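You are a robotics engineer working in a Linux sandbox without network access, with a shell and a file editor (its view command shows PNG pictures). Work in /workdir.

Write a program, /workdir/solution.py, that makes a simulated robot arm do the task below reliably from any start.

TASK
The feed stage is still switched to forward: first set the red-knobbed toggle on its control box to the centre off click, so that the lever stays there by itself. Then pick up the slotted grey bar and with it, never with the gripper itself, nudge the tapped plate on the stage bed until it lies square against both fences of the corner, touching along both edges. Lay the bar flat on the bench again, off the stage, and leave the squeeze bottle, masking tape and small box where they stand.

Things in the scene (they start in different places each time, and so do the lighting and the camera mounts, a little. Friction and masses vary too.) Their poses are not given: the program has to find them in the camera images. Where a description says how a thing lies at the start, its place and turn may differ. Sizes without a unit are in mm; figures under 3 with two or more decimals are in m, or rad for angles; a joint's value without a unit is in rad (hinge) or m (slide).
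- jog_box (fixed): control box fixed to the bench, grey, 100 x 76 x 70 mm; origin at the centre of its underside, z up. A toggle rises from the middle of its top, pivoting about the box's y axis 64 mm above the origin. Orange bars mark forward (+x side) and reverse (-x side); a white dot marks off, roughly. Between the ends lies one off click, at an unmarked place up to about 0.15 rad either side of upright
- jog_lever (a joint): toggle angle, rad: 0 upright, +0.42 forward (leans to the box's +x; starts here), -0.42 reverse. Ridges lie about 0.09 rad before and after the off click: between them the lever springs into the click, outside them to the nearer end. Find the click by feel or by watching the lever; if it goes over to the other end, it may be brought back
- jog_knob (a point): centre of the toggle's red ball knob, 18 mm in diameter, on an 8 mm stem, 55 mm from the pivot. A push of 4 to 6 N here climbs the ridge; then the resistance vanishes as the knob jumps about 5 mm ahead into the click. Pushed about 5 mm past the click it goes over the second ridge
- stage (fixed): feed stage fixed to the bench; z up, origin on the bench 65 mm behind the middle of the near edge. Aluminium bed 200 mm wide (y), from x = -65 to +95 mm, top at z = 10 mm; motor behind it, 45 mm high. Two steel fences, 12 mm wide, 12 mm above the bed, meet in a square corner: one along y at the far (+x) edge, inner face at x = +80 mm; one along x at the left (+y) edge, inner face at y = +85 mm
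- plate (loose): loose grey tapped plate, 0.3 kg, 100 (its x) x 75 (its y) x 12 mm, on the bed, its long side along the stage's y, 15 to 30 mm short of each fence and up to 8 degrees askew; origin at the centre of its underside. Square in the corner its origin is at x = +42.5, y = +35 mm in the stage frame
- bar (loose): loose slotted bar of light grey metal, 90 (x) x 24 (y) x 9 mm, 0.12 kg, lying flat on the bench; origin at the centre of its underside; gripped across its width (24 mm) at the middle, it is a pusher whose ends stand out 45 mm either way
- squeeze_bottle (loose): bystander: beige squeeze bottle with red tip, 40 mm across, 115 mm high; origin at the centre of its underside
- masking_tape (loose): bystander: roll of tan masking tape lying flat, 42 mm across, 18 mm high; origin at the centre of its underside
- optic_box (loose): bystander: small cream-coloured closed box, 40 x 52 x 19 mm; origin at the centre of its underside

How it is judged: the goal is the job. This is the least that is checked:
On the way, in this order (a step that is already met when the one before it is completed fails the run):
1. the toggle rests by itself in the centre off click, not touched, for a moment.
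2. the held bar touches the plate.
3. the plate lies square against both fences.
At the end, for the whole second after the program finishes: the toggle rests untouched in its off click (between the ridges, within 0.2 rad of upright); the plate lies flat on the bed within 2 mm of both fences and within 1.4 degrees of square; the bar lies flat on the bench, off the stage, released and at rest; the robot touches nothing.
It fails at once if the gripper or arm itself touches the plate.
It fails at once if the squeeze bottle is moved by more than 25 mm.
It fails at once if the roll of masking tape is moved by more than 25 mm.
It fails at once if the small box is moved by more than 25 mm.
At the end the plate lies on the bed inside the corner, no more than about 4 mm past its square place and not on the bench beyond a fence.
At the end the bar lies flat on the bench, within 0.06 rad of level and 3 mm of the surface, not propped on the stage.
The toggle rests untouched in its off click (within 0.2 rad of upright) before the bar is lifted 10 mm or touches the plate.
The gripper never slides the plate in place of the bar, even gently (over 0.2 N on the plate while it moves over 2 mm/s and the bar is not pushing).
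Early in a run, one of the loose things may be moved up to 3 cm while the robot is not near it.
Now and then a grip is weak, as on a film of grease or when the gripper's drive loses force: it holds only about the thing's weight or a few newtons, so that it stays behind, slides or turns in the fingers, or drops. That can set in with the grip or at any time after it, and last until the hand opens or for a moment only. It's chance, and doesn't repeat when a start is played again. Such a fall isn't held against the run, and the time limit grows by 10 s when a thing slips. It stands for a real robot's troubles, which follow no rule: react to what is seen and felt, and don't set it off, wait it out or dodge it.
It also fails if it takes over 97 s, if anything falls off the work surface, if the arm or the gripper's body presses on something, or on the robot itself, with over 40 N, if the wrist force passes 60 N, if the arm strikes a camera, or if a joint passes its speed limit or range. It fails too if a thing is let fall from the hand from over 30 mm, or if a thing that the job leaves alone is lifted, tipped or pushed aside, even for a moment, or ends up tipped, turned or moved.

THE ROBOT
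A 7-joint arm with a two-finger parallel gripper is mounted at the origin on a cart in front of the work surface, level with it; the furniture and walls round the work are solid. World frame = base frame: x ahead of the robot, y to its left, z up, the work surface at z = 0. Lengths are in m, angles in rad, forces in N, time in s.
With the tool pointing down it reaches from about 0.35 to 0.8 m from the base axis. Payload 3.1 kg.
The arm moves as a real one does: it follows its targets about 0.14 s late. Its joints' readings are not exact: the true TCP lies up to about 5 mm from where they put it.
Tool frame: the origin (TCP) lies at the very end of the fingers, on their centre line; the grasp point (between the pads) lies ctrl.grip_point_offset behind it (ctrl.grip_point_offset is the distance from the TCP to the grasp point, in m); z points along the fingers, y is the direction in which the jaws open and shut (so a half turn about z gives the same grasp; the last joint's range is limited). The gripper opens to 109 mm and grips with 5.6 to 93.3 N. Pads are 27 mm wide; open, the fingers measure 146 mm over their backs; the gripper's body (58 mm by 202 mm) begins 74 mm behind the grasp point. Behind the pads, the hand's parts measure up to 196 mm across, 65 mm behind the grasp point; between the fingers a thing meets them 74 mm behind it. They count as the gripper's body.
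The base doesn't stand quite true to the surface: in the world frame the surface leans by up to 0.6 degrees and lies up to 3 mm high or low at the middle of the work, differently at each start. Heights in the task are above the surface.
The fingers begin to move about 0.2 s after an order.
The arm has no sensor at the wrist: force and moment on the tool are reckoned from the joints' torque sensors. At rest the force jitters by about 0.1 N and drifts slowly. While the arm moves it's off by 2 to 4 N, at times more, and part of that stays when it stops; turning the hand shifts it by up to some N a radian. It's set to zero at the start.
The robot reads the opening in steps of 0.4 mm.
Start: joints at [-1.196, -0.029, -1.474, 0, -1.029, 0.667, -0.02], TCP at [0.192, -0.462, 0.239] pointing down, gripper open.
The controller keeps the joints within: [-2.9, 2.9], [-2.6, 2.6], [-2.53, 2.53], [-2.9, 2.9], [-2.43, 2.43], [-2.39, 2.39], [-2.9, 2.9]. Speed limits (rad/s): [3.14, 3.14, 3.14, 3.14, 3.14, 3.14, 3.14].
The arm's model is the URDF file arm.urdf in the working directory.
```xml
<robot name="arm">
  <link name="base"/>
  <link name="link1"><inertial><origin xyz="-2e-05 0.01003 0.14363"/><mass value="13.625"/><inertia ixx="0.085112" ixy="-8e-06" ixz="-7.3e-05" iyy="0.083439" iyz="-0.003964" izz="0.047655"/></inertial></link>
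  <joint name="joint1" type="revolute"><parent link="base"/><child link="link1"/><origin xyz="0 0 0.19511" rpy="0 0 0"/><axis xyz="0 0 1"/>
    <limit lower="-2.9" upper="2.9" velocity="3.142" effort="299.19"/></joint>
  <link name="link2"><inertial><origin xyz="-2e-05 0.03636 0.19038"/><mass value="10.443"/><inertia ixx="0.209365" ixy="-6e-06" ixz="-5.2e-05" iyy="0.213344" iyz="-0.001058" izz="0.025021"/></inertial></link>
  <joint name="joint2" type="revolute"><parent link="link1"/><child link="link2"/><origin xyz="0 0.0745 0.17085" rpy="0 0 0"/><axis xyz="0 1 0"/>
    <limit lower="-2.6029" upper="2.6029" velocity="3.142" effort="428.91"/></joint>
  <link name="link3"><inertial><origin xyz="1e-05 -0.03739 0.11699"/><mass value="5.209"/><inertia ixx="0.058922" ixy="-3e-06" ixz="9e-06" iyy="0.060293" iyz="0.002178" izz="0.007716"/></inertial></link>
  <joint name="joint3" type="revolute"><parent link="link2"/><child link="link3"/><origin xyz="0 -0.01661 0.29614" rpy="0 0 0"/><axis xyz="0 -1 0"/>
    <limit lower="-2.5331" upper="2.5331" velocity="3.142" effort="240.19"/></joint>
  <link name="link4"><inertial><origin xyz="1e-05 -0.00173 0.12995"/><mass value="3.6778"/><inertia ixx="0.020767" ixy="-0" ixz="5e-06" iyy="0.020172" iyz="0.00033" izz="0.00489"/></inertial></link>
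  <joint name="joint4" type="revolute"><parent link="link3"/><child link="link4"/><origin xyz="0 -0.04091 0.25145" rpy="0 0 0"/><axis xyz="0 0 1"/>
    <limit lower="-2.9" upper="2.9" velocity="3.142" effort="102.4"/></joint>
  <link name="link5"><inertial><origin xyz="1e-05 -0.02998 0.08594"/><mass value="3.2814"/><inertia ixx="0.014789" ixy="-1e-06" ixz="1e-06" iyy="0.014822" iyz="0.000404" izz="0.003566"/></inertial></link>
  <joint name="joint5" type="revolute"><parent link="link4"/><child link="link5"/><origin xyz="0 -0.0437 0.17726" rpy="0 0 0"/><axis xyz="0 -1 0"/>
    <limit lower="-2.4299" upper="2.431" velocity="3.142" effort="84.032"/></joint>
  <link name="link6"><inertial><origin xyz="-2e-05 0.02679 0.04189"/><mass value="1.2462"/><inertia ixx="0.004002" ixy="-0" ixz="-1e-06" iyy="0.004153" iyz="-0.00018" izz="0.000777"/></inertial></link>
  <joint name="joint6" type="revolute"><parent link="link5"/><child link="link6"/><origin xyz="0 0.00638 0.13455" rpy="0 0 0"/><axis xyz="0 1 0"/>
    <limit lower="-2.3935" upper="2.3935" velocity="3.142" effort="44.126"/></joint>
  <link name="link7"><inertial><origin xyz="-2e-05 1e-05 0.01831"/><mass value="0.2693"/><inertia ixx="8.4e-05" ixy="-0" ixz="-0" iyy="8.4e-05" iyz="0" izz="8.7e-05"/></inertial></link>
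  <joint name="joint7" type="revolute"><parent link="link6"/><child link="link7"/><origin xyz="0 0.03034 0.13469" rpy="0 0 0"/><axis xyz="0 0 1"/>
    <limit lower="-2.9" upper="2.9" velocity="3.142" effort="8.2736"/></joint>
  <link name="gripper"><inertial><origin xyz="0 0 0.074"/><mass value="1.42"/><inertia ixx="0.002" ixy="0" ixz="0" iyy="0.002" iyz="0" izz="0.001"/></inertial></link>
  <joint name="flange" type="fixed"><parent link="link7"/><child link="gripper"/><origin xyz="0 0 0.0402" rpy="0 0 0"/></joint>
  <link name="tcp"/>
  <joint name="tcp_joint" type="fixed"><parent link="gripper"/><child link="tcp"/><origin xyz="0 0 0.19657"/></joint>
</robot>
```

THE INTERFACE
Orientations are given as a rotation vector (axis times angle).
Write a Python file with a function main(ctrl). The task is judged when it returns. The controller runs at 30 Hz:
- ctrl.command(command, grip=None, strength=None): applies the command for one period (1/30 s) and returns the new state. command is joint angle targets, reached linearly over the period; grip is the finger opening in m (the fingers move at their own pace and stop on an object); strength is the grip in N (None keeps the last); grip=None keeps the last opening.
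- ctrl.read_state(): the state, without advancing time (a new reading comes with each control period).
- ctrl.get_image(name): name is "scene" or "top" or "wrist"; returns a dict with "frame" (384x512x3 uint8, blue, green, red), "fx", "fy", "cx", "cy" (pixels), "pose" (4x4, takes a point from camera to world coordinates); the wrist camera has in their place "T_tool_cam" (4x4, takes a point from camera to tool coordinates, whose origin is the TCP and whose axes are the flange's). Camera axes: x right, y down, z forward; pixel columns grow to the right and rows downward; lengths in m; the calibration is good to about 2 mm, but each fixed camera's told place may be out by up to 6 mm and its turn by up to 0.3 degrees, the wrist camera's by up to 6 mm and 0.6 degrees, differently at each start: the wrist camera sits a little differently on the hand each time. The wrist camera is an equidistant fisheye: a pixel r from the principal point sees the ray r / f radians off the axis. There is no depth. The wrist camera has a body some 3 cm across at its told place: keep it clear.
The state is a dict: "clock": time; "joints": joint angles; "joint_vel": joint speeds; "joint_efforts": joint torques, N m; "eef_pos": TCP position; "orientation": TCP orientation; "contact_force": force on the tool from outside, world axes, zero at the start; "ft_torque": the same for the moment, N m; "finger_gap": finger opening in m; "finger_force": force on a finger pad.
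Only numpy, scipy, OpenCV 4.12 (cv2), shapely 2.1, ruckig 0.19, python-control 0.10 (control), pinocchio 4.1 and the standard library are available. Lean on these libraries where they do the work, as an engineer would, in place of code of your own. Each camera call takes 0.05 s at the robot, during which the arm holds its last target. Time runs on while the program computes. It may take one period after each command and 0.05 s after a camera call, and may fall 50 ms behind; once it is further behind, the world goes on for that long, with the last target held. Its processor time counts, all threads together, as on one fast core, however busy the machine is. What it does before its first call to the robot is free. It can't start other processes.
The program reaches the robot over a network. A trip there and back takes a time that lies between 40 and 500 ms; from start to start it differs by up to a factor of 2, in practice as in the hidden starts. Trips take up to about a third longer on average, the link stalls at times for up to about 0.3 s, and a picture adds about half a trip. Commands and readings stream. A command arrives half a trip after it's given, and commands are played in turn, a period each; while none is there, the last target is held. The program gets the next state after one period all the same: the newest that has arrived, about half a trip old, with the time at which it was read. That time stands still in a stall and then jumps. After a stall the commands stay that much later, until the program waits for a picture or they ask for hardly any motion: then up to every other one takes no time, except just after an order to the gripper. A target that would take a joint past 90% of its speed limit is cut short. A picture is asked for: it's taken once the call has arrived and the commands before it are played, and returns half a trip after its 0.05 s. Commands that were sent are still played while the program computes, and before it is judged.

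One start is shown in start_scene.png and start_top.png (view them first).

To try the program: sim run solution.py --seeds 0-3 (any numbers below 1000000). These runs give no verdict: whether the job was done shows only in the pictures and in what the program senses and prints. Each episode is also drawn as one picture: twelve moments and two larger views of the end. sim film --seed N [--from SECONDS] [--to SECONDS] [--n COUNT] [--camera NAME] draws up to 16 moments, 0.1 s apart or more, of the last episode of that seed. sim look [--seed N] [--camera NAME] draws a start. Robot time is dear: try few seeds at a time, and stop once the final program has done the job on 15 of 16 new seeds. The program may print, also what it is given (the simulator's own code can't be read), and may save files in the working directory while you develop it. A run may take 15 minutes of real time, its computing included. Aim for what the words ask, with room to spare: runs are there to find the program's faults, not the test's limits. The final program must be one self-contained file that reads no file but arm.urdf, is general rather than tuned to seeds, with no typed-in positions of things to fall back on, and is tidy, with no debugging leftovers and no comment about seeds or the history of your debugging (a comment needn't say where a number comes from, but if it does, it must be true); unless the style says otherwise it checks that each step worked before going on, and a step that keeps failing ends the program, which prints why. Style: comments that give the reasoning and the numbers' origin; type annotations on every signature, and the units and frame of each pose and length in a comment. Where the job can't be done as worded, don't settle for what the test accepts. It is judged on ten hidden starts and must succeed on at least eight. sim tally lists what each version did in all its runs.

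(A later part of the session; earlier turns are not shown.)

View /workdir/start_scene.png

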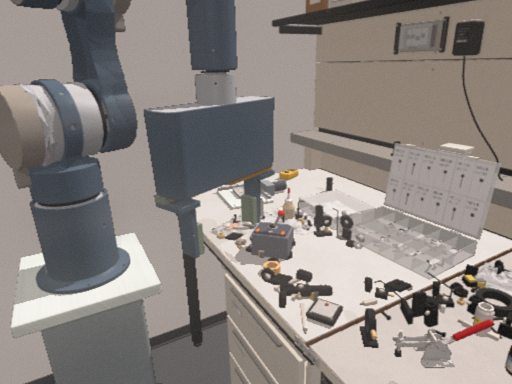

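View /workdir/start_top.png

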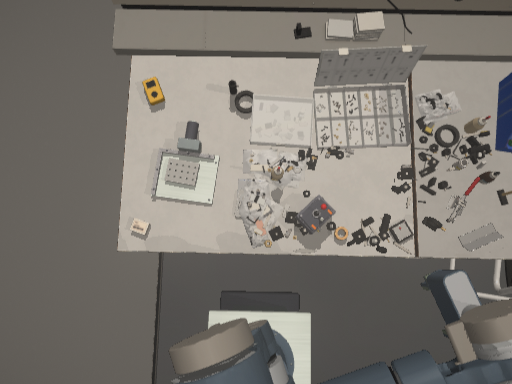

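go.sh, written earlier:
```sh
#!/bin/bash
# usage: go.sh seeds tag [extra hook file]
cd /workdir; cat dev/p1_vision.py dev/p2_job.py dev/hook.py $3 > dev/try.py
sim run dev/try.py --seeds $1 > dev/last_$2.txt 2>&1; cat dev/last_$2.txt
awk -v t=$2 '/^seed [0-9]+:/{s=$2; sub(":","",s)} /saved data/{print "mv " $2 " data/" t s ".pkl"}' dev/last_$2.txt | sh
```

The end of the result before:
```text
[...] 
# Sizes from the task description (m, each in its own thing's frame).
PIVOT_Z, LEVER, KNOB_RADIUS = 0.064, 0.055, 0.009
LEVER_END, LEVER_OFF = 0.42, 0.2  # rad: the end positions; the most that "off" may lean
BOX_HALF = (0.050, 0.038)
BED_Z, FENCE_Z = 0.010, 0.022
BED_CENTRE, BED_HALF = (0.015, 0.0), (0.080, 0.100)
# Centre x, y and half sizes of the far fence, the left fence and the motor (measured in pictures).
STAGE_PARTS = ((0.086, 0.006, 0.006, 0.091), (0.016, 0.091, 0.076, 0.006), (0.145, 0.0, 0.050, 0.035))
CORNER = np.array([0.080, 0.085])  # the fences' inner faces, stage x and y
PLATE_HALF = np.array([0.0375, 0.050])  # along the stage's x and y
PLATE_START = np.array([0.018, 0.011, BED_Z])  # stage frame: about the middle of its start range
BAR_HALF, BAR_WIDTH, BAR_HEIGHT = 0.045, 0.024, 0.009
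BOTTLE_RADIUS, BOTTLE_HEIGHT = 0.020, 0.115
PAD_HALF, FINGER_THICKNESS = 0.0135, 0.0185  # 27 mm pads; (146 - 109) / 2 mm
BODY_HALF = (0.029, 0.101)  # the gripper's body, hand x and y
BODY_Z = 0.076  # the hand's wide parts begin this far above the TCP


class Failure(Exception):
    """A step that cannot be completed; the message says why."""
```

```bash
cd /workdir && wc -l solution.py && sed -n 1,560p solution.py
```

```bash
cd /workdir && sed -n 560,1200p solution.py
```

```bash
cd /workdir && sim tally; ls; cat dev/go.sh
```

```text
1097 solution.py
"""Switch the feed stage off, then square the plate in its corner with the slotted bar.

The top camera gives rough places; the wrist camera, calibrated on the robot's own fingers,
gives the exact ones; the toggle's click and the height of the bench are found by feel.

Conventions. Lengths are in m, angles in rad, forces in N and times in s, except in the edge
models, which are written in mm. A *pose* is [x, y, z, yaw] of an upright frame (z up), in the
world frame as the joint readings give it unless a comment says otherwise. The *hand frame* is
the upright frame at the TCP whose x axis points to the wrist camera's side and whose y axis
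runs along the jaws' travel.
"""
from __future__ import annotations

from dataclasses import dataclass
from typing import Any, Callable, Sequence

import cv2
import numpy as np
import pinocchio as pin
import ruckig
from numpy.typing import ArrayLike
from scipy import fft, ndimage
from shapely import geometry

Array = np.ndarray
MM = 1e-3
PERIOD = 1 / 30  # s, one control period

# Sizes from the task description (m, each in its own thing's frame).
PIVOT_Z, LEVER, KNOB_RADIUS = 0.064, 0.055, 0.009
LEVER_END, LEVER_OFF = 0.42, 0.2  # rad: the end positions; the most that "off" may lean
BOX_HALF = (0.050, 0.038)
BED_Z, FENCE_Z = 0.010, 0.022
BED_CENTRE, BED_HALF = (0.015, 0.0), (0.080, 0.100)
# Centre x, y and half sizes of the far fence, the left fence and the motor (measured in pictures).
STAGE_PARTS = ((0.086, 0.006, 0.006, 0.091), (0.016, 0.091, 0.076, 0.006), (0.145, 0.0, 0.050, 0.035))
CORNER = np.array([0.080, 0.085])  # the fences' inner faces, stage x and y
PLATE_HALF = np.array([0.0375, 0.050])  # along the stage's x and y
PLATE_START = np.array([0.018, 0.011, BED_Z])  # stage frame: about the middle of its start range
BAR_HALF, BAR_WIDTH, BAR_HEIGHT = 0.045, 0.024, 0.009
BOTTLE_RADIUS, BOTTLE_HEIGHT = 0.020, 0.115
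PAD_HALF, FINGER_THICKNESS = 0.0135, 0.0185  # 27 mm pads; (146 - 109) / 2 mm
BODY_HALF = (0.029, 0.101)  # the gripper's body, hand x and y
BODY_Z = 0.076  # the hand's wide parts begin this far above the TCP


class Failure(Exception):
    """A step that cannot be completed; the message says why."""


# ---------------------------------------------------------------- frames

def wrap(angle: float, period: float = 2 * np.pi) -> float:
    """The equivalent angle nearest to zero."""
    return (angle + period / 2) % period - period / 2


def rot_z(yaw: float) -> Array:
    c, s = np.cos(yaw), np.sin(yaw)
    return np.array([[c, -s, 0.0], [s, c, 0.0], [0.0, 0.0, 1.0]])


def to_world(pose: Array, points: ArrayLike) -> Array:
    """Points (m) from the frame of a pose to the frame that the pose is given in."""
    return np.asarray(points, float) @ rot_z(pose[3]).T + pose[:3]


def to_local(pose: Array, points: ArrayLike) -> Array:
    """The inverse of to_world."""
    return (np.asarray(points, float) - pose[:3]) @ rot_z(pose[3])


def shifted(pose: Array, x: float = 0.0, y: float = 0.0, z: float = 0.0, yaw: float = 0.0) -> Array:
    """The pose moved by x, y, z (m) along its own axes and turned by yaw."""
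    return np.r_[to_world(pose, [x, y, z]), pose[3] + yaw]


def relative(frame: Array, pose: Array) -> Array:
    """The pose as seen from another pose's frame."""
    return np.r_[to_local(frame, pose[:3]), wrap(pose[3] - frame[3])]


def footprint(pose: Array, half_x: float, half_y: float) -> geometry.Polygon:
    """A rectangle centred on the pose, seen from above (m)."""
    corners = [(sx * half_x, sy * half_y, 0) for sx, sy in ((1, 1), (-1, 1), (-1, -1), (1, -1))]
    return geometry.Polygon(to_world(pose, corners)[:, :2])


# ---------------------------------------------------------------- edge models

@dataclass
class Outline:
    """Points along the edges of a thing, in its own frame. Its material is left of the tangent."""

    points: Array  # m
    tangents: Array  # unit vectors
    sign: Array  # +1: brighter on the left, -1: darker on the left, 0: depends on the light
    foot: Array  # True at the foot of a wall, which shows only from the wall's open side

    def seen_from(self, eye: Array) -> Outline:
        """Without the feet that are hidden from a camera at eye (m, in the thing's frame)."""
        sight = eye - self.points
        slant = np.cross(sight, self.tangents)[:, 2] / sight[:, 2]
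        keep = ~self.foot | (slant > 0.12)  # any steeper, foot and top blur into one edge
        return Outline(self.points[keep], self.tangents[keep], self.sign[keep], self.foot[keep])


def join(*parts: Outline) -> Outline:
    return Outline(*(np.concatenate([getattr(part, name) for part in parts])
                     for name in ("points", "tangents", "sign", "foot")))


def line(corners: ArrayLike, sign: int = 0, step: float = 2.0) -> Outline:
    """A chain of straight edges through corners (x, y, z in mm), with a point every step mm."""
    corners = np.asarray(corners, float)
    points, tangents = [], []
    for start, end in zip(corners[:-1], corners[1:]):
        length = np.linalg.norm(end - start)
        count = max(1, round(length / step))
        points += [start + (end - start) * (i + 0.5) / count for i in range(count)]
        tangents += [(end - start) / length] * count
    return Outline(np.array(points) * MM, np.array(tangents),
                   np.full(len(points), float(sign)), np.zeros(len(points), bool))


def arc(x: float, y: float, z: float, radius: float, sign: int = 0, step: float = 2.0,
        span: tuple[float, float] = (0.0, 2 * np.pi)) -> Outline:
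    """A level circle, or the part of it between two angles (lengths in mm)."""
    angles = np.linspace(*span, round(radius * abs(span[1] - span[0]) / step) + 1)
    ring = np.c_[x + radius * np.cos(angles), y + radius * np.sin(angles), np.full_like(angles, z)]
    return line(ring, sign, np.inf)


def rectangle(x0: float, x1: float, y0: float, y1: float, z: float, sign: int = 0) -> Outline:
    """A level rectangle (mm)."""
    return line([(x0, y0, z), (x1, y0, z), (x1, y1, z), (x0, y1, z), (x0, y0, z)], sign)


def oval(half_length: float, radius: float, z: float) -> Outline:
    """A level strip along x with round ends (mm)."""
    c = half_length - radius
    return join(line([(-c, -radius, z), (c, -radius, z)]), line([(c, radius, z), (-c, radius, z)]),
                arc(c, 0, z, radius, step=1.2, span=(-np.pi / 2, np.pi / 2)),
                arc(-c, 0, z, radius, step=1.2, span=(np.pi / 2, 3 * np.pi / 2)))


def wall(top: Outline, height: float, hollow: bool = False) -> Outline:
    """The top edge of a wall and its foot, height mm below; a hollow's wall faces inward."""
    tangents = -top.tangents if hollow else top.tangents
    return join(Outline(top.points, tangents, top.sign, top.foot),
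                Outline(top.points - [0, 0, height * MM], tangents, top.sign, ~top.foot))


# Main sizes are the task's; slot, holes, screws and markings were measured in wrist pictures.
BAR = join(wall(oval(45, 12, 9), 9), wall(oval(28, 4, 9), 9, hollow=True))
BAR_TOP = join(oval(45, 12, 9), oval(28, 4, 9))
BAR_RIM = oval(45, 12, 9)
# The plate's frame is taken with its axes along the stage's: 75 mm in x, 100 mm in y.
HOLE_CENTRES = [(x, y) for x in (-20, 0, 20) for y in (-40, -20, 0, 20, 40)]
# The top camera sees the holes as dark dots; the wrist camera can see the bright bed through them.
HOLE_DOTS = join(*(arc(x, y, 12, 3.2, sign=-1) for x, y in HOLE_CENTRES))
HOLES = join(*(wall(arc(x, y, 12, 3.2), 12, hollow=True) for x, y in HOLE_CENTRES))
PLATE = join(HOLES, wall(rectangle(-37.5, 37.5, -50, 50, 12), 12))
SCREWS = join(
    *(arc(x, y, 22.5, 3.6, -1, 0.7) for x, y in ((86, -70), (86, 0), (86, 70), (20, 91), (-45, 91))),
    *(arc(x, y, 10.5, 3.3, -1, 0.7) for x, y in ((-55, -90), (70, -93))))
STAGE = join(
    SCREWS,
    wall(line([(-60, 85, 22), (80, 85, 22), (80, -85, 22)]), 12),  # the fences' inner faces
    line([(92, -85, 22), (92, 97, 22), (-60, 97, 22)]),  # their outer edges
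    wall(line([(-65, 85, 10), (-65, -100, 10), (95, -100, 10)]), 10))  # the bed's open sides
BOX = join(
    arc(0, 0, 71, 13, 1), arc(0, 0, 71, 8.5, -1), arc(0, -23.5, 70, 5.3, 1),  # collar, white dot
    arc(-38, 28, 70, 3.5, 1), arc(38, 28, 70, 3.5, 1), rectangle(-44, 44, -33, 33, 70),  # lid
    rectangle(-37.5, -30.5, -32, -15, 70, 1), rectangle(30.5, 37.5, -32, -15, 70, 1))  # orange bars
# A finger's edges in the hand frame (mm, y from the pad's face), triangulated from two openings.
FINGER_EDGES = ([(13.6, 17.9, 60), (12.7, 16.6, 0), (12.3, 0, 0)],
                [(12.3, 9.3, 0), (13.1, 8.7, 46.5), (-6, 8.7, 46.5)],
                [(-12.4, 0, 0), (-12.5, 0, 35)])


def fingers(gap: float) -> Outline:
    """Both fingers at an opening (m), in the hand frame."""
    return join(*(line([(x, side * (gap / MM / 2 + y), z) for x, y, z in chain], step=1.5)
                  for side in (1, -1) for chain in FINGER_EDGES))


# ---------------------------------------------------------------- vision

@dataclass
class View:
    """A picture with its camera model."""

    frame: Array  # blue, green, red as floats
    focal: Array  # pixels
    centre: Array  # pixels
    pose: Array  # 4x4, camera to world, m
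    fisheye: bool
    clear: Array  # 1 where the hand does not block the view, else 0

    @property
    def eye(self) -> Array:
        return self.pose[:3, 3]

    def project(self, points: Array) -> Array:
        """World points (m) to pixels."""
        cam = (points - self.eye) @ self.pose[:3, :3]
        radius = np.hypot(cam[..., 0], cam[..., 1]) + 1e-12
        scale = np.arctan2(radius, cam[..., 2]) / radius if self.fisheye else 1 / cam[..., 2]
        return self.centre + self.focal * cam[..., :2] * scale[..., None]

    def ray(self, pixel: Array) -> Array:
        """The unit direction (world) that a pixel sees."""
        xy = (pixel - self.centre) / self.focal
        r = np.linalg.norm(xy)
        angle = r if self.fisheye else np.arctan(r)
        return self.pose[:3, :3] @ np.r_[xy * np.sin(angle) / (r + 1e-12), np.cos(angle)]

    def onto(self, points: Array, z: float) -> Array:
        """World points (m) slid along their lines of sight to height z."""
        return self.eye + (points - self.eye) * (z - self.eye[2]) / (points[..., 2:] - self.eye[2])


def sample(image: Array, pixels: Array) -> Array:
    return cv2.remap(image, pixels.astype(np.float32), None, cv2.INTER_LINEAR)


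def edge_fields(view: View, pixels: Array) -> list[Array]:
    """Edge directions over a grid of pixels, as complex numbers: with and without polarity.

    Logarithms and a saturating norm make a faint edge in shadow count like a hard one in the light.
    """
    image = cv2.GaussianBlur(np.log(sample(view.frame, pixels) + 10), (0, 0), 0.7)
    gradient = (cv2.Sobel(image, -1, 1, 0) + 1j * cv2.Sobel(image, -1, 0, 1)) / 8
    energy = (np.abs(gradient) ** 2).mean(2) + 0.012 ** 2  # the floor keeps pixel noise out
    clear = cv2.erode(sample(view.clear, pixels), np.ones((5, 5), np.uint8))
    signed = clear * gradient.mean(2) / np.sqrt(energy)
    unsigned = clear * (gradient ** 2).mean(2) / energy  # squaring doubles the angle: no polarity
    return [ndimage.gaussian_filter(field, 0.7) for field in (signed, unsigned)]


def search(view: View, outline: Outline, guess: Array, reach: float, turn: float, cell: float,
           count: int = 1) -> list[tuple[Array, float]]:
    """The best poses within reach (m) and turn (rad) of a guess, each with a score of at most 1.

    The picture is rectified to a level grid of cell m and correlated with the outline at each yaw.
    """
    outline = outline.seen_from(to_local(guess, view.eye))
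    level = guess[2] + np.median(outline.points[:, 2])
    size = np.hypot(*outline.points[:, :2].T).max()
    yaws = guess[3] + np.linspace(-turn, turn, 2 * int(np.ceil(turn * size / (2 * cell))) + 1)
    points = np.vstack([outline.points, outline.points + MM * outline.tangents])
    flats = np.array([view.onto(to_world(np.r_[guess[:3], yaw], points), level) for yaw in yaws])
    flats = (flats[..., :2] - guess[:2]) / cell
    low, high = np.floor(flats.min((0, 1))).astype(int), np.ceil(flats.max((0, 1))).astype(int)
    steps = int(np.ceil(reach / cell))
    xs, ys = (guess[i] + cell * (low[i] - steps + np.arange(fft.next_fast_len(n + 2 * steps + 1)))
              for i, n in enumerate(high - low))
    grid = np.dstack([*np.meshgrid(xs, ys), np.full((len(ys), len(xs)), level)])
    spectra = [fft.fft2(field) for field in edge_fields(view, view.project(grid))]

    scores = []
    for flat in flats:
        cells, ahead = np.split(flat, 2)
        normal = 1j * np.exp(1j * np.arctan2(*(ahead - cells).T[::-1]))
        total = 0
        for spectrum, values in zip(spectra, (outline.sign * normal, (outline.sign == 0) * normal ** 2)):
            if values.any():
                template = np.zeros(spectrum.shape, np.complex64)
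                np.add.at(template, tuple(np.rint(cells - low).astype(int).T[::-1]), values / len(values))
                total = total + spectrum * fft.fft2(template).conj()
        scores.append(fft.ifft2(total).real[:2 * steps + 1, :2 * steps + 1])

    best, best_yaw = np.max(scores, 0), yaws[np.argmax(scores, 0)]
    found = []
    for _ in range(count):
        row, col = np.unravel_index(best.argmax(), best.shape)
        place = guess[:2] + cell * np.array([col - steps, row - steps])
        found.append((np.r_[place, guess[2], best_yaw[row, col]], float(best[row, col])))
        cv2.circle(best, (int(col), int(row)), int(0.03 / cell), -1, -1)  # next: 30 mm or more away
    return found


def refine(view: View, outline: Outline, guess: Array, height_doubt: float) -> tuple[Array, float]:
    """Fit a pose to sub-pixel edges; also returns the share of the outline that lies on an edge.

    height_doubt (m) is how far the guess's z may be out; the apparent size settles the rest.
    """
    outline = outline.seen_from(to_local(guess, view.eye))
    prior = np.diag((0.7 / np.array([0.02, 0.02, height_doubt, 0.3])) ** 2)  # 0.7 px per edge point
    pose = guess.copy()
    for span in (2.5, 2.0, 1.5, 1.5):  # pixels searched either side of each model point
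        pixels = view.project(to_world(pose, outline.points))
        along = view.project(to_world(pose, outline.points + MM * outline.tangents)) - pixels
        along /= np.linalg.norm(along, axis=1, keepdims=True)
        normals = np.c_[along[:, 1], -along[:, 0]]
        offsets = np.arange(-span - 1.0, span + 1.01, 0.25)
        probes = pixels[:, None] + offsets[:, None] * normals[:, None]
        visible = sample(view.clear, probes).min(1) > 0.5
        profile = np.mean([sample(view.frame, probes + k * along[:, None]) for k in (-0.7, 0, 0.7)], 0)
        slope = (profile[:, 6:] - profile[:, :-6]) / (1.5 * (profile.mean((1, 2), keepdims=True) + 10))
        sign = outline.sign[:, None]
        strength = np.where(sign == 0, np.sqrt((slope ** 2).mean(2)), sign * slope.mean(2))
        inner, offsets = strength[:, 1:-1], offsets[4:-4]
        peaks = (inner >= strength[:, :-2]) & (inner >= strength[:, 2:]) & (inner > 0)
        merit = peaks * inner ** 2 / (inner ** 2 + 0.02 ** 2)  # saturates above 2 % per pixel
        pick = (merit * np.exp(-0.5 * (offsets / span) ** 2)).argmax(1)
        miss, weight = offsets[pick], visible * merit[np.arange(len(pick)), pick]
        nudged = [view.project(to_world(pose + 1e-5 * axis, outline.points)) for axis in np.eye(4)]
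        jacobian = ((np.array(nudged) - pixels) * normals).sum(2).T / 1e-5
        change = np.zeros(4)
        for _ in range(4):  # Cauchy weights, so that shadows and clutter do not pull
            robust = weight / (1 + ((miss - jacobian @ change) / (span / 3)) ** 2)
            change = np.linalg.solve(jacobian.T * robust @ jacobian + prior,
                                     jacobian.T @ (robust * miss) + prior @ (guess - pose))
        pose += change
    on_edge = weight * (np.abs(miss - jacobian @ change) < 0.8)
    return pose, float(on_edge.sum() / max(visible.sum(), 0.4 * len(visible)))


def locate(view: View, outline: Outline, guess: Array, reach: float, turn: float,
           height_doubt: float) -> tuple[Array, float]:
    """Search near a guess on a grid as fine as the picture, then refine."""
    cell = np.linalg.norm(view.eye - guess[:3]) / view.focal[0]
    return refine(view, outline, search(view, outline, guess, reach, turn, cell)[0][0], height_doubt)


def bar_likeness(view: View, bar: Array, support: float) -> float | None:
    """How much a fitted pose looks like the bar, from 0 to 1; None if it is out of view.

    Clutter may cover half the bar, and is itself full of straight edges. So a side, the slot and
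    one round end must all be there, with bare bench of about the bar's own tone along some of it.
    """
    cell, half = np.linalg.norm(view.eye - bar[:3]) / view.focal[0], np.array([0.07, 0.035])
    xs, ys = np.meshgrid(*(np.arange(-h, h, cell) for h in half))
    pixels = view.project(to_world(bar, np.dstack([xs, ys, np.full_like(xs, BAR_HEIGHT)])))
    clear, grey = sample(view.clear, pixels), sample(view.frame, pixels).mean(2) + 1
    _, field = edge_fields(view, pixels)

    def read(patch: Array, points: Array) -> Array:
        """The values of a rectified patch at points (m, in the bar's frame)."""
        flat = to_local(bar, view.onto(to_world(bar, points), bar[2] + BAR_HEIGHT))[:, :2]
        return ndimage.map_coordinates(patch, ((flat + half) / cell).T[::-1], order=1, mode="nearest")

    # Pairs of points just inside the rim and on the bench beyond it, clear of any wall in view.
    eye, outward = to_local(bar, view.eye), np.cross(BAR_RIM.tangents, [0, 0, 1])
    inside, outside = BAR_RIM.points - 4 * MM * outward, BAR_RIM.points + 8 * MM * outward
    outside[((eye - outside) * outward).sum(1) > 0, 2] = 0.0
    seen = (read(clear, inside) > 0.99) & (read(clear, outside) > 0.99)
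    if seen.mean() < 0.72:
        return None
    tones = np.array([read(grey, inside[seen]), read(grey, outside[seen])])
    contrast = np.median(np.abs(np.log(tones[0] / tones[1])))  # pairwise, so that shadows cancel
    # Shadow leaves the bench about half as bright as it is in the light; black parts are darker.
    darkest = np.percentile(tones, 25, axis=1).min() / np.percentile(view.frame[view.clear > 0], 80)
    edginess = ndimage.gaussian_filter(np.abs(field), 3 * MM / cell)
    busy = np.percentile(read(edginess, outside + 4 * MM * outward), 30)

    outline = BAR.seen_from(eye)
    direction = outline.tangents[:, 0] + 1j * outline.tangents[:, 1]
    match = -(read(field, outline.points) * direction.conj() ** 2).real
    x, y = outline.points[:, :2].T
    slot, curved = (np.abs(x) < 29 * MM) & (np.abs(y) < 5 * MM), np.abs(direction.imag) > 0.35
    sides = sorted(match[~slot & ~curved & (y * k > 0)].mean() for k in (1, -1))
    end = max(match[~slot & curved & (x * k > 0)].mean() for k in (1, -1))
    shape = np.cbrt(np.prod(np.maximum([np.dot(sides, [0.3, 0.7]), match[slot & ~curved].mean(), end], 0)))
    plausible = min(darkest / 0.4, 1) ** 2 * (1 - 0.5 * busy) / (1 + (contrast / 0.3) ** 4)
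    return float(np.sqrt(shape * support) * plausible)


def red_blobs(view: View) -> list[tuple[Array, int]]:
    """Centre (pixels) and area of each red patch, largest first."""
    blue, green, red = cv2.split(view.frame)
    # Both limits lie midway between the reds and the orange and salmon things in practice pictures.
    mask = (red - green > np.maximum(0.34 * red, 15)) & (np.abs(green - blue) < 0.27 * (red - green))
    count, _, stats, centres = cv2.connectedComponentsWithStats(mask.astype(np.uint8))
    blobs = [(centres[i], int(stats[i, cv2.CC_STAT_AREA])) for i in range(1, count)]
    return sorted(blobs, key=lambda blob: -blob[1])


def unblocked(view: View, hand: Array, gap: float) -> Array:
    """The mask of a wrist picture without the hand (4x4, hand to world) at an opening (m)."""
    clear = np.ones(view.frame.shape[:2], np.float32)

    def pixels(points: ArrayLike) -> Array:
        return np.rint(view.project(np.asarray(points) @ hand[:3, :3].T + hand[:3, 3])).astype(np.int32)

    # Outlines in the hand frame (m) of the body's lower edge, the fingers and their carriers.
    edge = pixels([(0.024, y, 0.0855) for y in np.linspace(0.2, -0.2, 21)])
    cv2.fillPoly(clear, [np.vstack([edge, [(2000, 2000), (-2000, 2000)]]).astype(np.int32)], 0)
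    for side in (1, -1):
        for ys, zs in (((0.0, FINGER_THICKNESS), (0.0, 0.075)), ((0.01, 0.05), (0.06, 0.085))):
            corners = [(x, side * (gap / 2 + y), z) for x in (-PAD_HALF, PAD_HALF) for y in ys for z in zs]
            cv2.fillConvexPoly(clear, cv2.convexHull(pixels(corners)), 0)
    return clear


# ---------------------------------------------------------------- the robot

TOOL_TO_HAND = np.diag([-1.0, 1.0, -1.0, 1.0])  # a half turn about y; its own inverse
GRIP_FORCE = 25.0  # N: ample for pushes of 10 N, yet the bar gives way before the wrist's 60 N


def turnable(hand: Array) -> bool:
    """Whether joint 7 (range 2.9), which takes up the yaw less the bearing, allows a hand pose."""
    return abs(wrap(hand[3] - np.arctan2(hand[1], hand[0]))) < 2.75


class Robot:
    """Moves the upright hand along Cartesian paths, and takes pictures."""

    def __init__(self, ctrl: Any) -> None:
        self.model = pin.buildModelFromUrdf("arm.urdf")
        self.data = self.model.createData()
        self.tcp = self.model.getFrameId("tcp")
        self.ctrl = ctrl
        self.state = ctrl.read_state()
        self.joints = np.array(self.state["joints"])  # the last joint target
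        self.target = self.pose  # the last hand pose commanded
        self.opening: float | None = None  # m, the order to the fingers
        self.correction = np.eye(4)  # takes the wrist camera's told pose to its true one, hand frame
        self.last_held = self.pose  # the hand's pose when it last had the bar's width between the pads

    def hand(self, joints: ArrayLike) -> Array:
        """The hand frame (4x4, to world) at the given joint angles."""
        pin.framesForwardKinematics(self.model, self.data, np.asarray(joints))
        return self.data.oMf[self.tcp].homogeneous @ TOOL_TO_HAND

    @property
    def pose(self) -> Array:
        """The hand's measured pose."""
        hand = self.hand(self.state["joints"])
        return np.r_[hand[:3, 3], np.arctan2(hand[1, 0], hand[0, 0])]

    @property
    def force(self) -> Array:
        """N, world axes. It drifts by 10 N as the hand turns, so only changes mean anything."""
        return np.array(self.state["contact_force"])

    @property
    def holds_bar(self) -> bool:
        return abs(self.state["finger_gap"] - BAR_WIDTH) < 3 * MM

    def solve(self, pose: Array) -> Array:
        """Joint angles for a hand pose, next to the last ones, with the forearm roll kept at zero."""
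        joints = self.joints.copy()
        for _ in range(30):
            hand = self.hand(joints)
            error = np.r_[pose[:3] - hand[:3, 3], pin.log3(rot_z(pose[3]) @ hand[:3, :3].T), -joints[3]]
            if np.abs(error).max() < 1e-5 and np.all(np.abs(joints) < self.model.upperPositionLimit - 0.02):
                return joints
            jacobian = pin.computeFrameJacobian(self.model, self.data, joints, self.tcp,
                                                pin.LOCAL_WORLD_ALIGNED)
            jacobian = np.vstack([jacobian, np.eye(7)[3]])
            joints += jacobian.T @ np.linalg.solve(jacobian @ jacobian.T + 1e-5 * np.eye(7), error)
        raise Failure(f"the hand cannot reach {np.round(pose, 3)}")

    def step(self, pose: Array) -> None:
        """Command a hand pose for one period."""
        self.joints, self.target = self.solve(pose), np.array(pose)
        self.state = self.ctrl.command(self.joints, grip=self.opening, strength=GRIP_FORCE)
        if self.holds_bar:
            self.last_held = self.pose

    def move(self, goal: Array, via: Array | None = None, speed: float = 0.45) -> None:
        """Go to a hand pose at up to speed (m/s), straight or bowed toward via (world x, y in m)."""
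        start, bearing = self.target, np.arctan2(goal[1], goal[0])
        goal = np.r_[goal[:3], bearing + wrap(goal[3] - bearing)]  # the turn that joint 7 can make
        middle = (start + goal) / 2
        if via is not None:
            middle[:2] = via
        # A quadratic Bezier curve; its steeper end sets the limits on the path parameter.
        length = 2 * max(np.linalg.norm((middle - end)[:3]) for end in (start, goal)) + 1e-6
        turn = abs(goal[3] - start[3]) + 1e-6
        plan = ruckig.InputParameter(1)
        plan.current_position, plan.target_position = [0.0], [1.0]
        plan.max_velocity = [min(speed / length, 1.5 / turn)]  # with joint 1's share, joint 7 < 2.8 rad/s
        # The arm strays 4 mm from its path per m/s^2, so the slow moves near things are gentle too.
        plan.max_acceleration = [min(2.2 * speed / length, 4.0 / turn)]
        plan.max_jerk = [5 * plan.max_acceleration[0]]
        timing = ruckig.Trajectory(1)
        ruckig.Ruckig(1).calculate(plan, timing)
        for t in np.arange(PERIOD, timing.duration + PERIOD, PERIOD):
            s = timing.at_time(min(t, timing.duration))[0][0]
            self.step((1 - s) ** 2 * start + 2 * s * (1 - s) * middle + s ** 2 * goal)

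    def move_to_height(self, z: float, speed: float = 0.45) -> None:
        """Go straight up or down to a TCP height (m, world)."""
        self.move(np.r_[self.target[:2], z, self.target[3]], speed=speed)

    def feel_along(self, poses: Sequence[Array], stop: Callable[[], bool]) -> bool:
        """Play hand poses, one a period, until stop() holds; returns whether it did."""
        for pose in poses:
            clock = self.state["clock"]
            self.step(pose)
            while self.state["clock"] == clock:  # the link has stalled: do not go on blind
                self.step(pose)
            if stop():
                return True
        return False

    def creep(self, goal: Array, speed: float, stop: Callable[[], bool]) -> bool:
        """Go straight to a hand pose at a steady speed (m/s) until stop() holds."""
        goal = np.r_[goal[:3], self.target[3] + wrap(goal[3] - self.target[3])]
        count = int(np.ceil(np.linalg.norm((goal - self.target)[:3]) / (speed * PERIOD)))
        return self.feel_along(np.linspace(self.target, goal, count + 1)[1:], stop)

    def settle(self) -> None:
        """Wait, for a second at most, until the arm has caught up with its target and is at rest."""
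        for i in range(30):
            before = self.state
            self.step(self.target)
            moved = np.linalg.norm(self.state["eef_pos"] - before["eef_pos"])
            at_rest = moved < 3 * MM * (self.state["clock"] - before["clock"])
            if i > 3 and at_rest and np.linalg.norm(self.state["eef_pos"] - self.target[:3]) < 2.5 * MM:
                return

    def set_fingers(self, opening: float) -> None:
        """Order an opening (m) and wait until the fingers have reached it or stopped on something."""
        self.opening = opening
        start, gaps = self.state["clock"], []
        while self.state["clock"] - start < 1.5:
            self.feel_along([self.target], lambda: False)
            gaps.append(self.state["finger_gap"])
            blocked = len(gaps) > 3 and gaps[0] - gaps[-1] > MM and np.ptp(gaps[-4:]) < 0.5 * MM
            if blocked or abs(gaps[-1] - opening) < 1.5 * MM:
                return

    def picture(self, name: str) -> View:
        """A picture from a fixed camera, or from the wrist camera with its pose in the hand frame."""
        image = self.ctrl.get_image(name)
        self.state = self.ctrl.read_state()
        on_wrist = name == "wrist"
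        pose = self.correction @ TOOL_TO_HAND @ image["T_tool_cam"] if on_wrist else image["pose"]
        return View(image["frame"].astype(np.float32), np.array([image["fx"], image["fy"]]),
                    np.array([image["cx"], image["cy"]]), pose, on_wrist,
                    np.ones(image["frame"].shape[:2], np.float32))

    def look(self) -> View:
        """A wrist picture taken at rest, with its pose in the world."""
        self.settle()
        view = self.picture("wrist")
        hand = self.hand(self.state["joints"])
        view.pose = hand @ view.pose
        view.clear = unblocked(view, hand, self.state["finger_gap"])
        return view

    def calibrate(self) -> bool:
        """Correct the wrist camera's told pose by where it sees the open fingers."""
        view = self.picture("wrist")
        seen, support = locate(view, fingers(self.state["finger_gap"]), np.zeros(4), 9 * MM, 0.0, 6 * MM)
        if support < 0.6:
            return False
        error = pin.SE3(rot_z(seen[3]), seen[:3])
        self.correction = error.inverse().homogeneous @ self.correction
        return True


# ---------------------------------------------------------------- the job
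```

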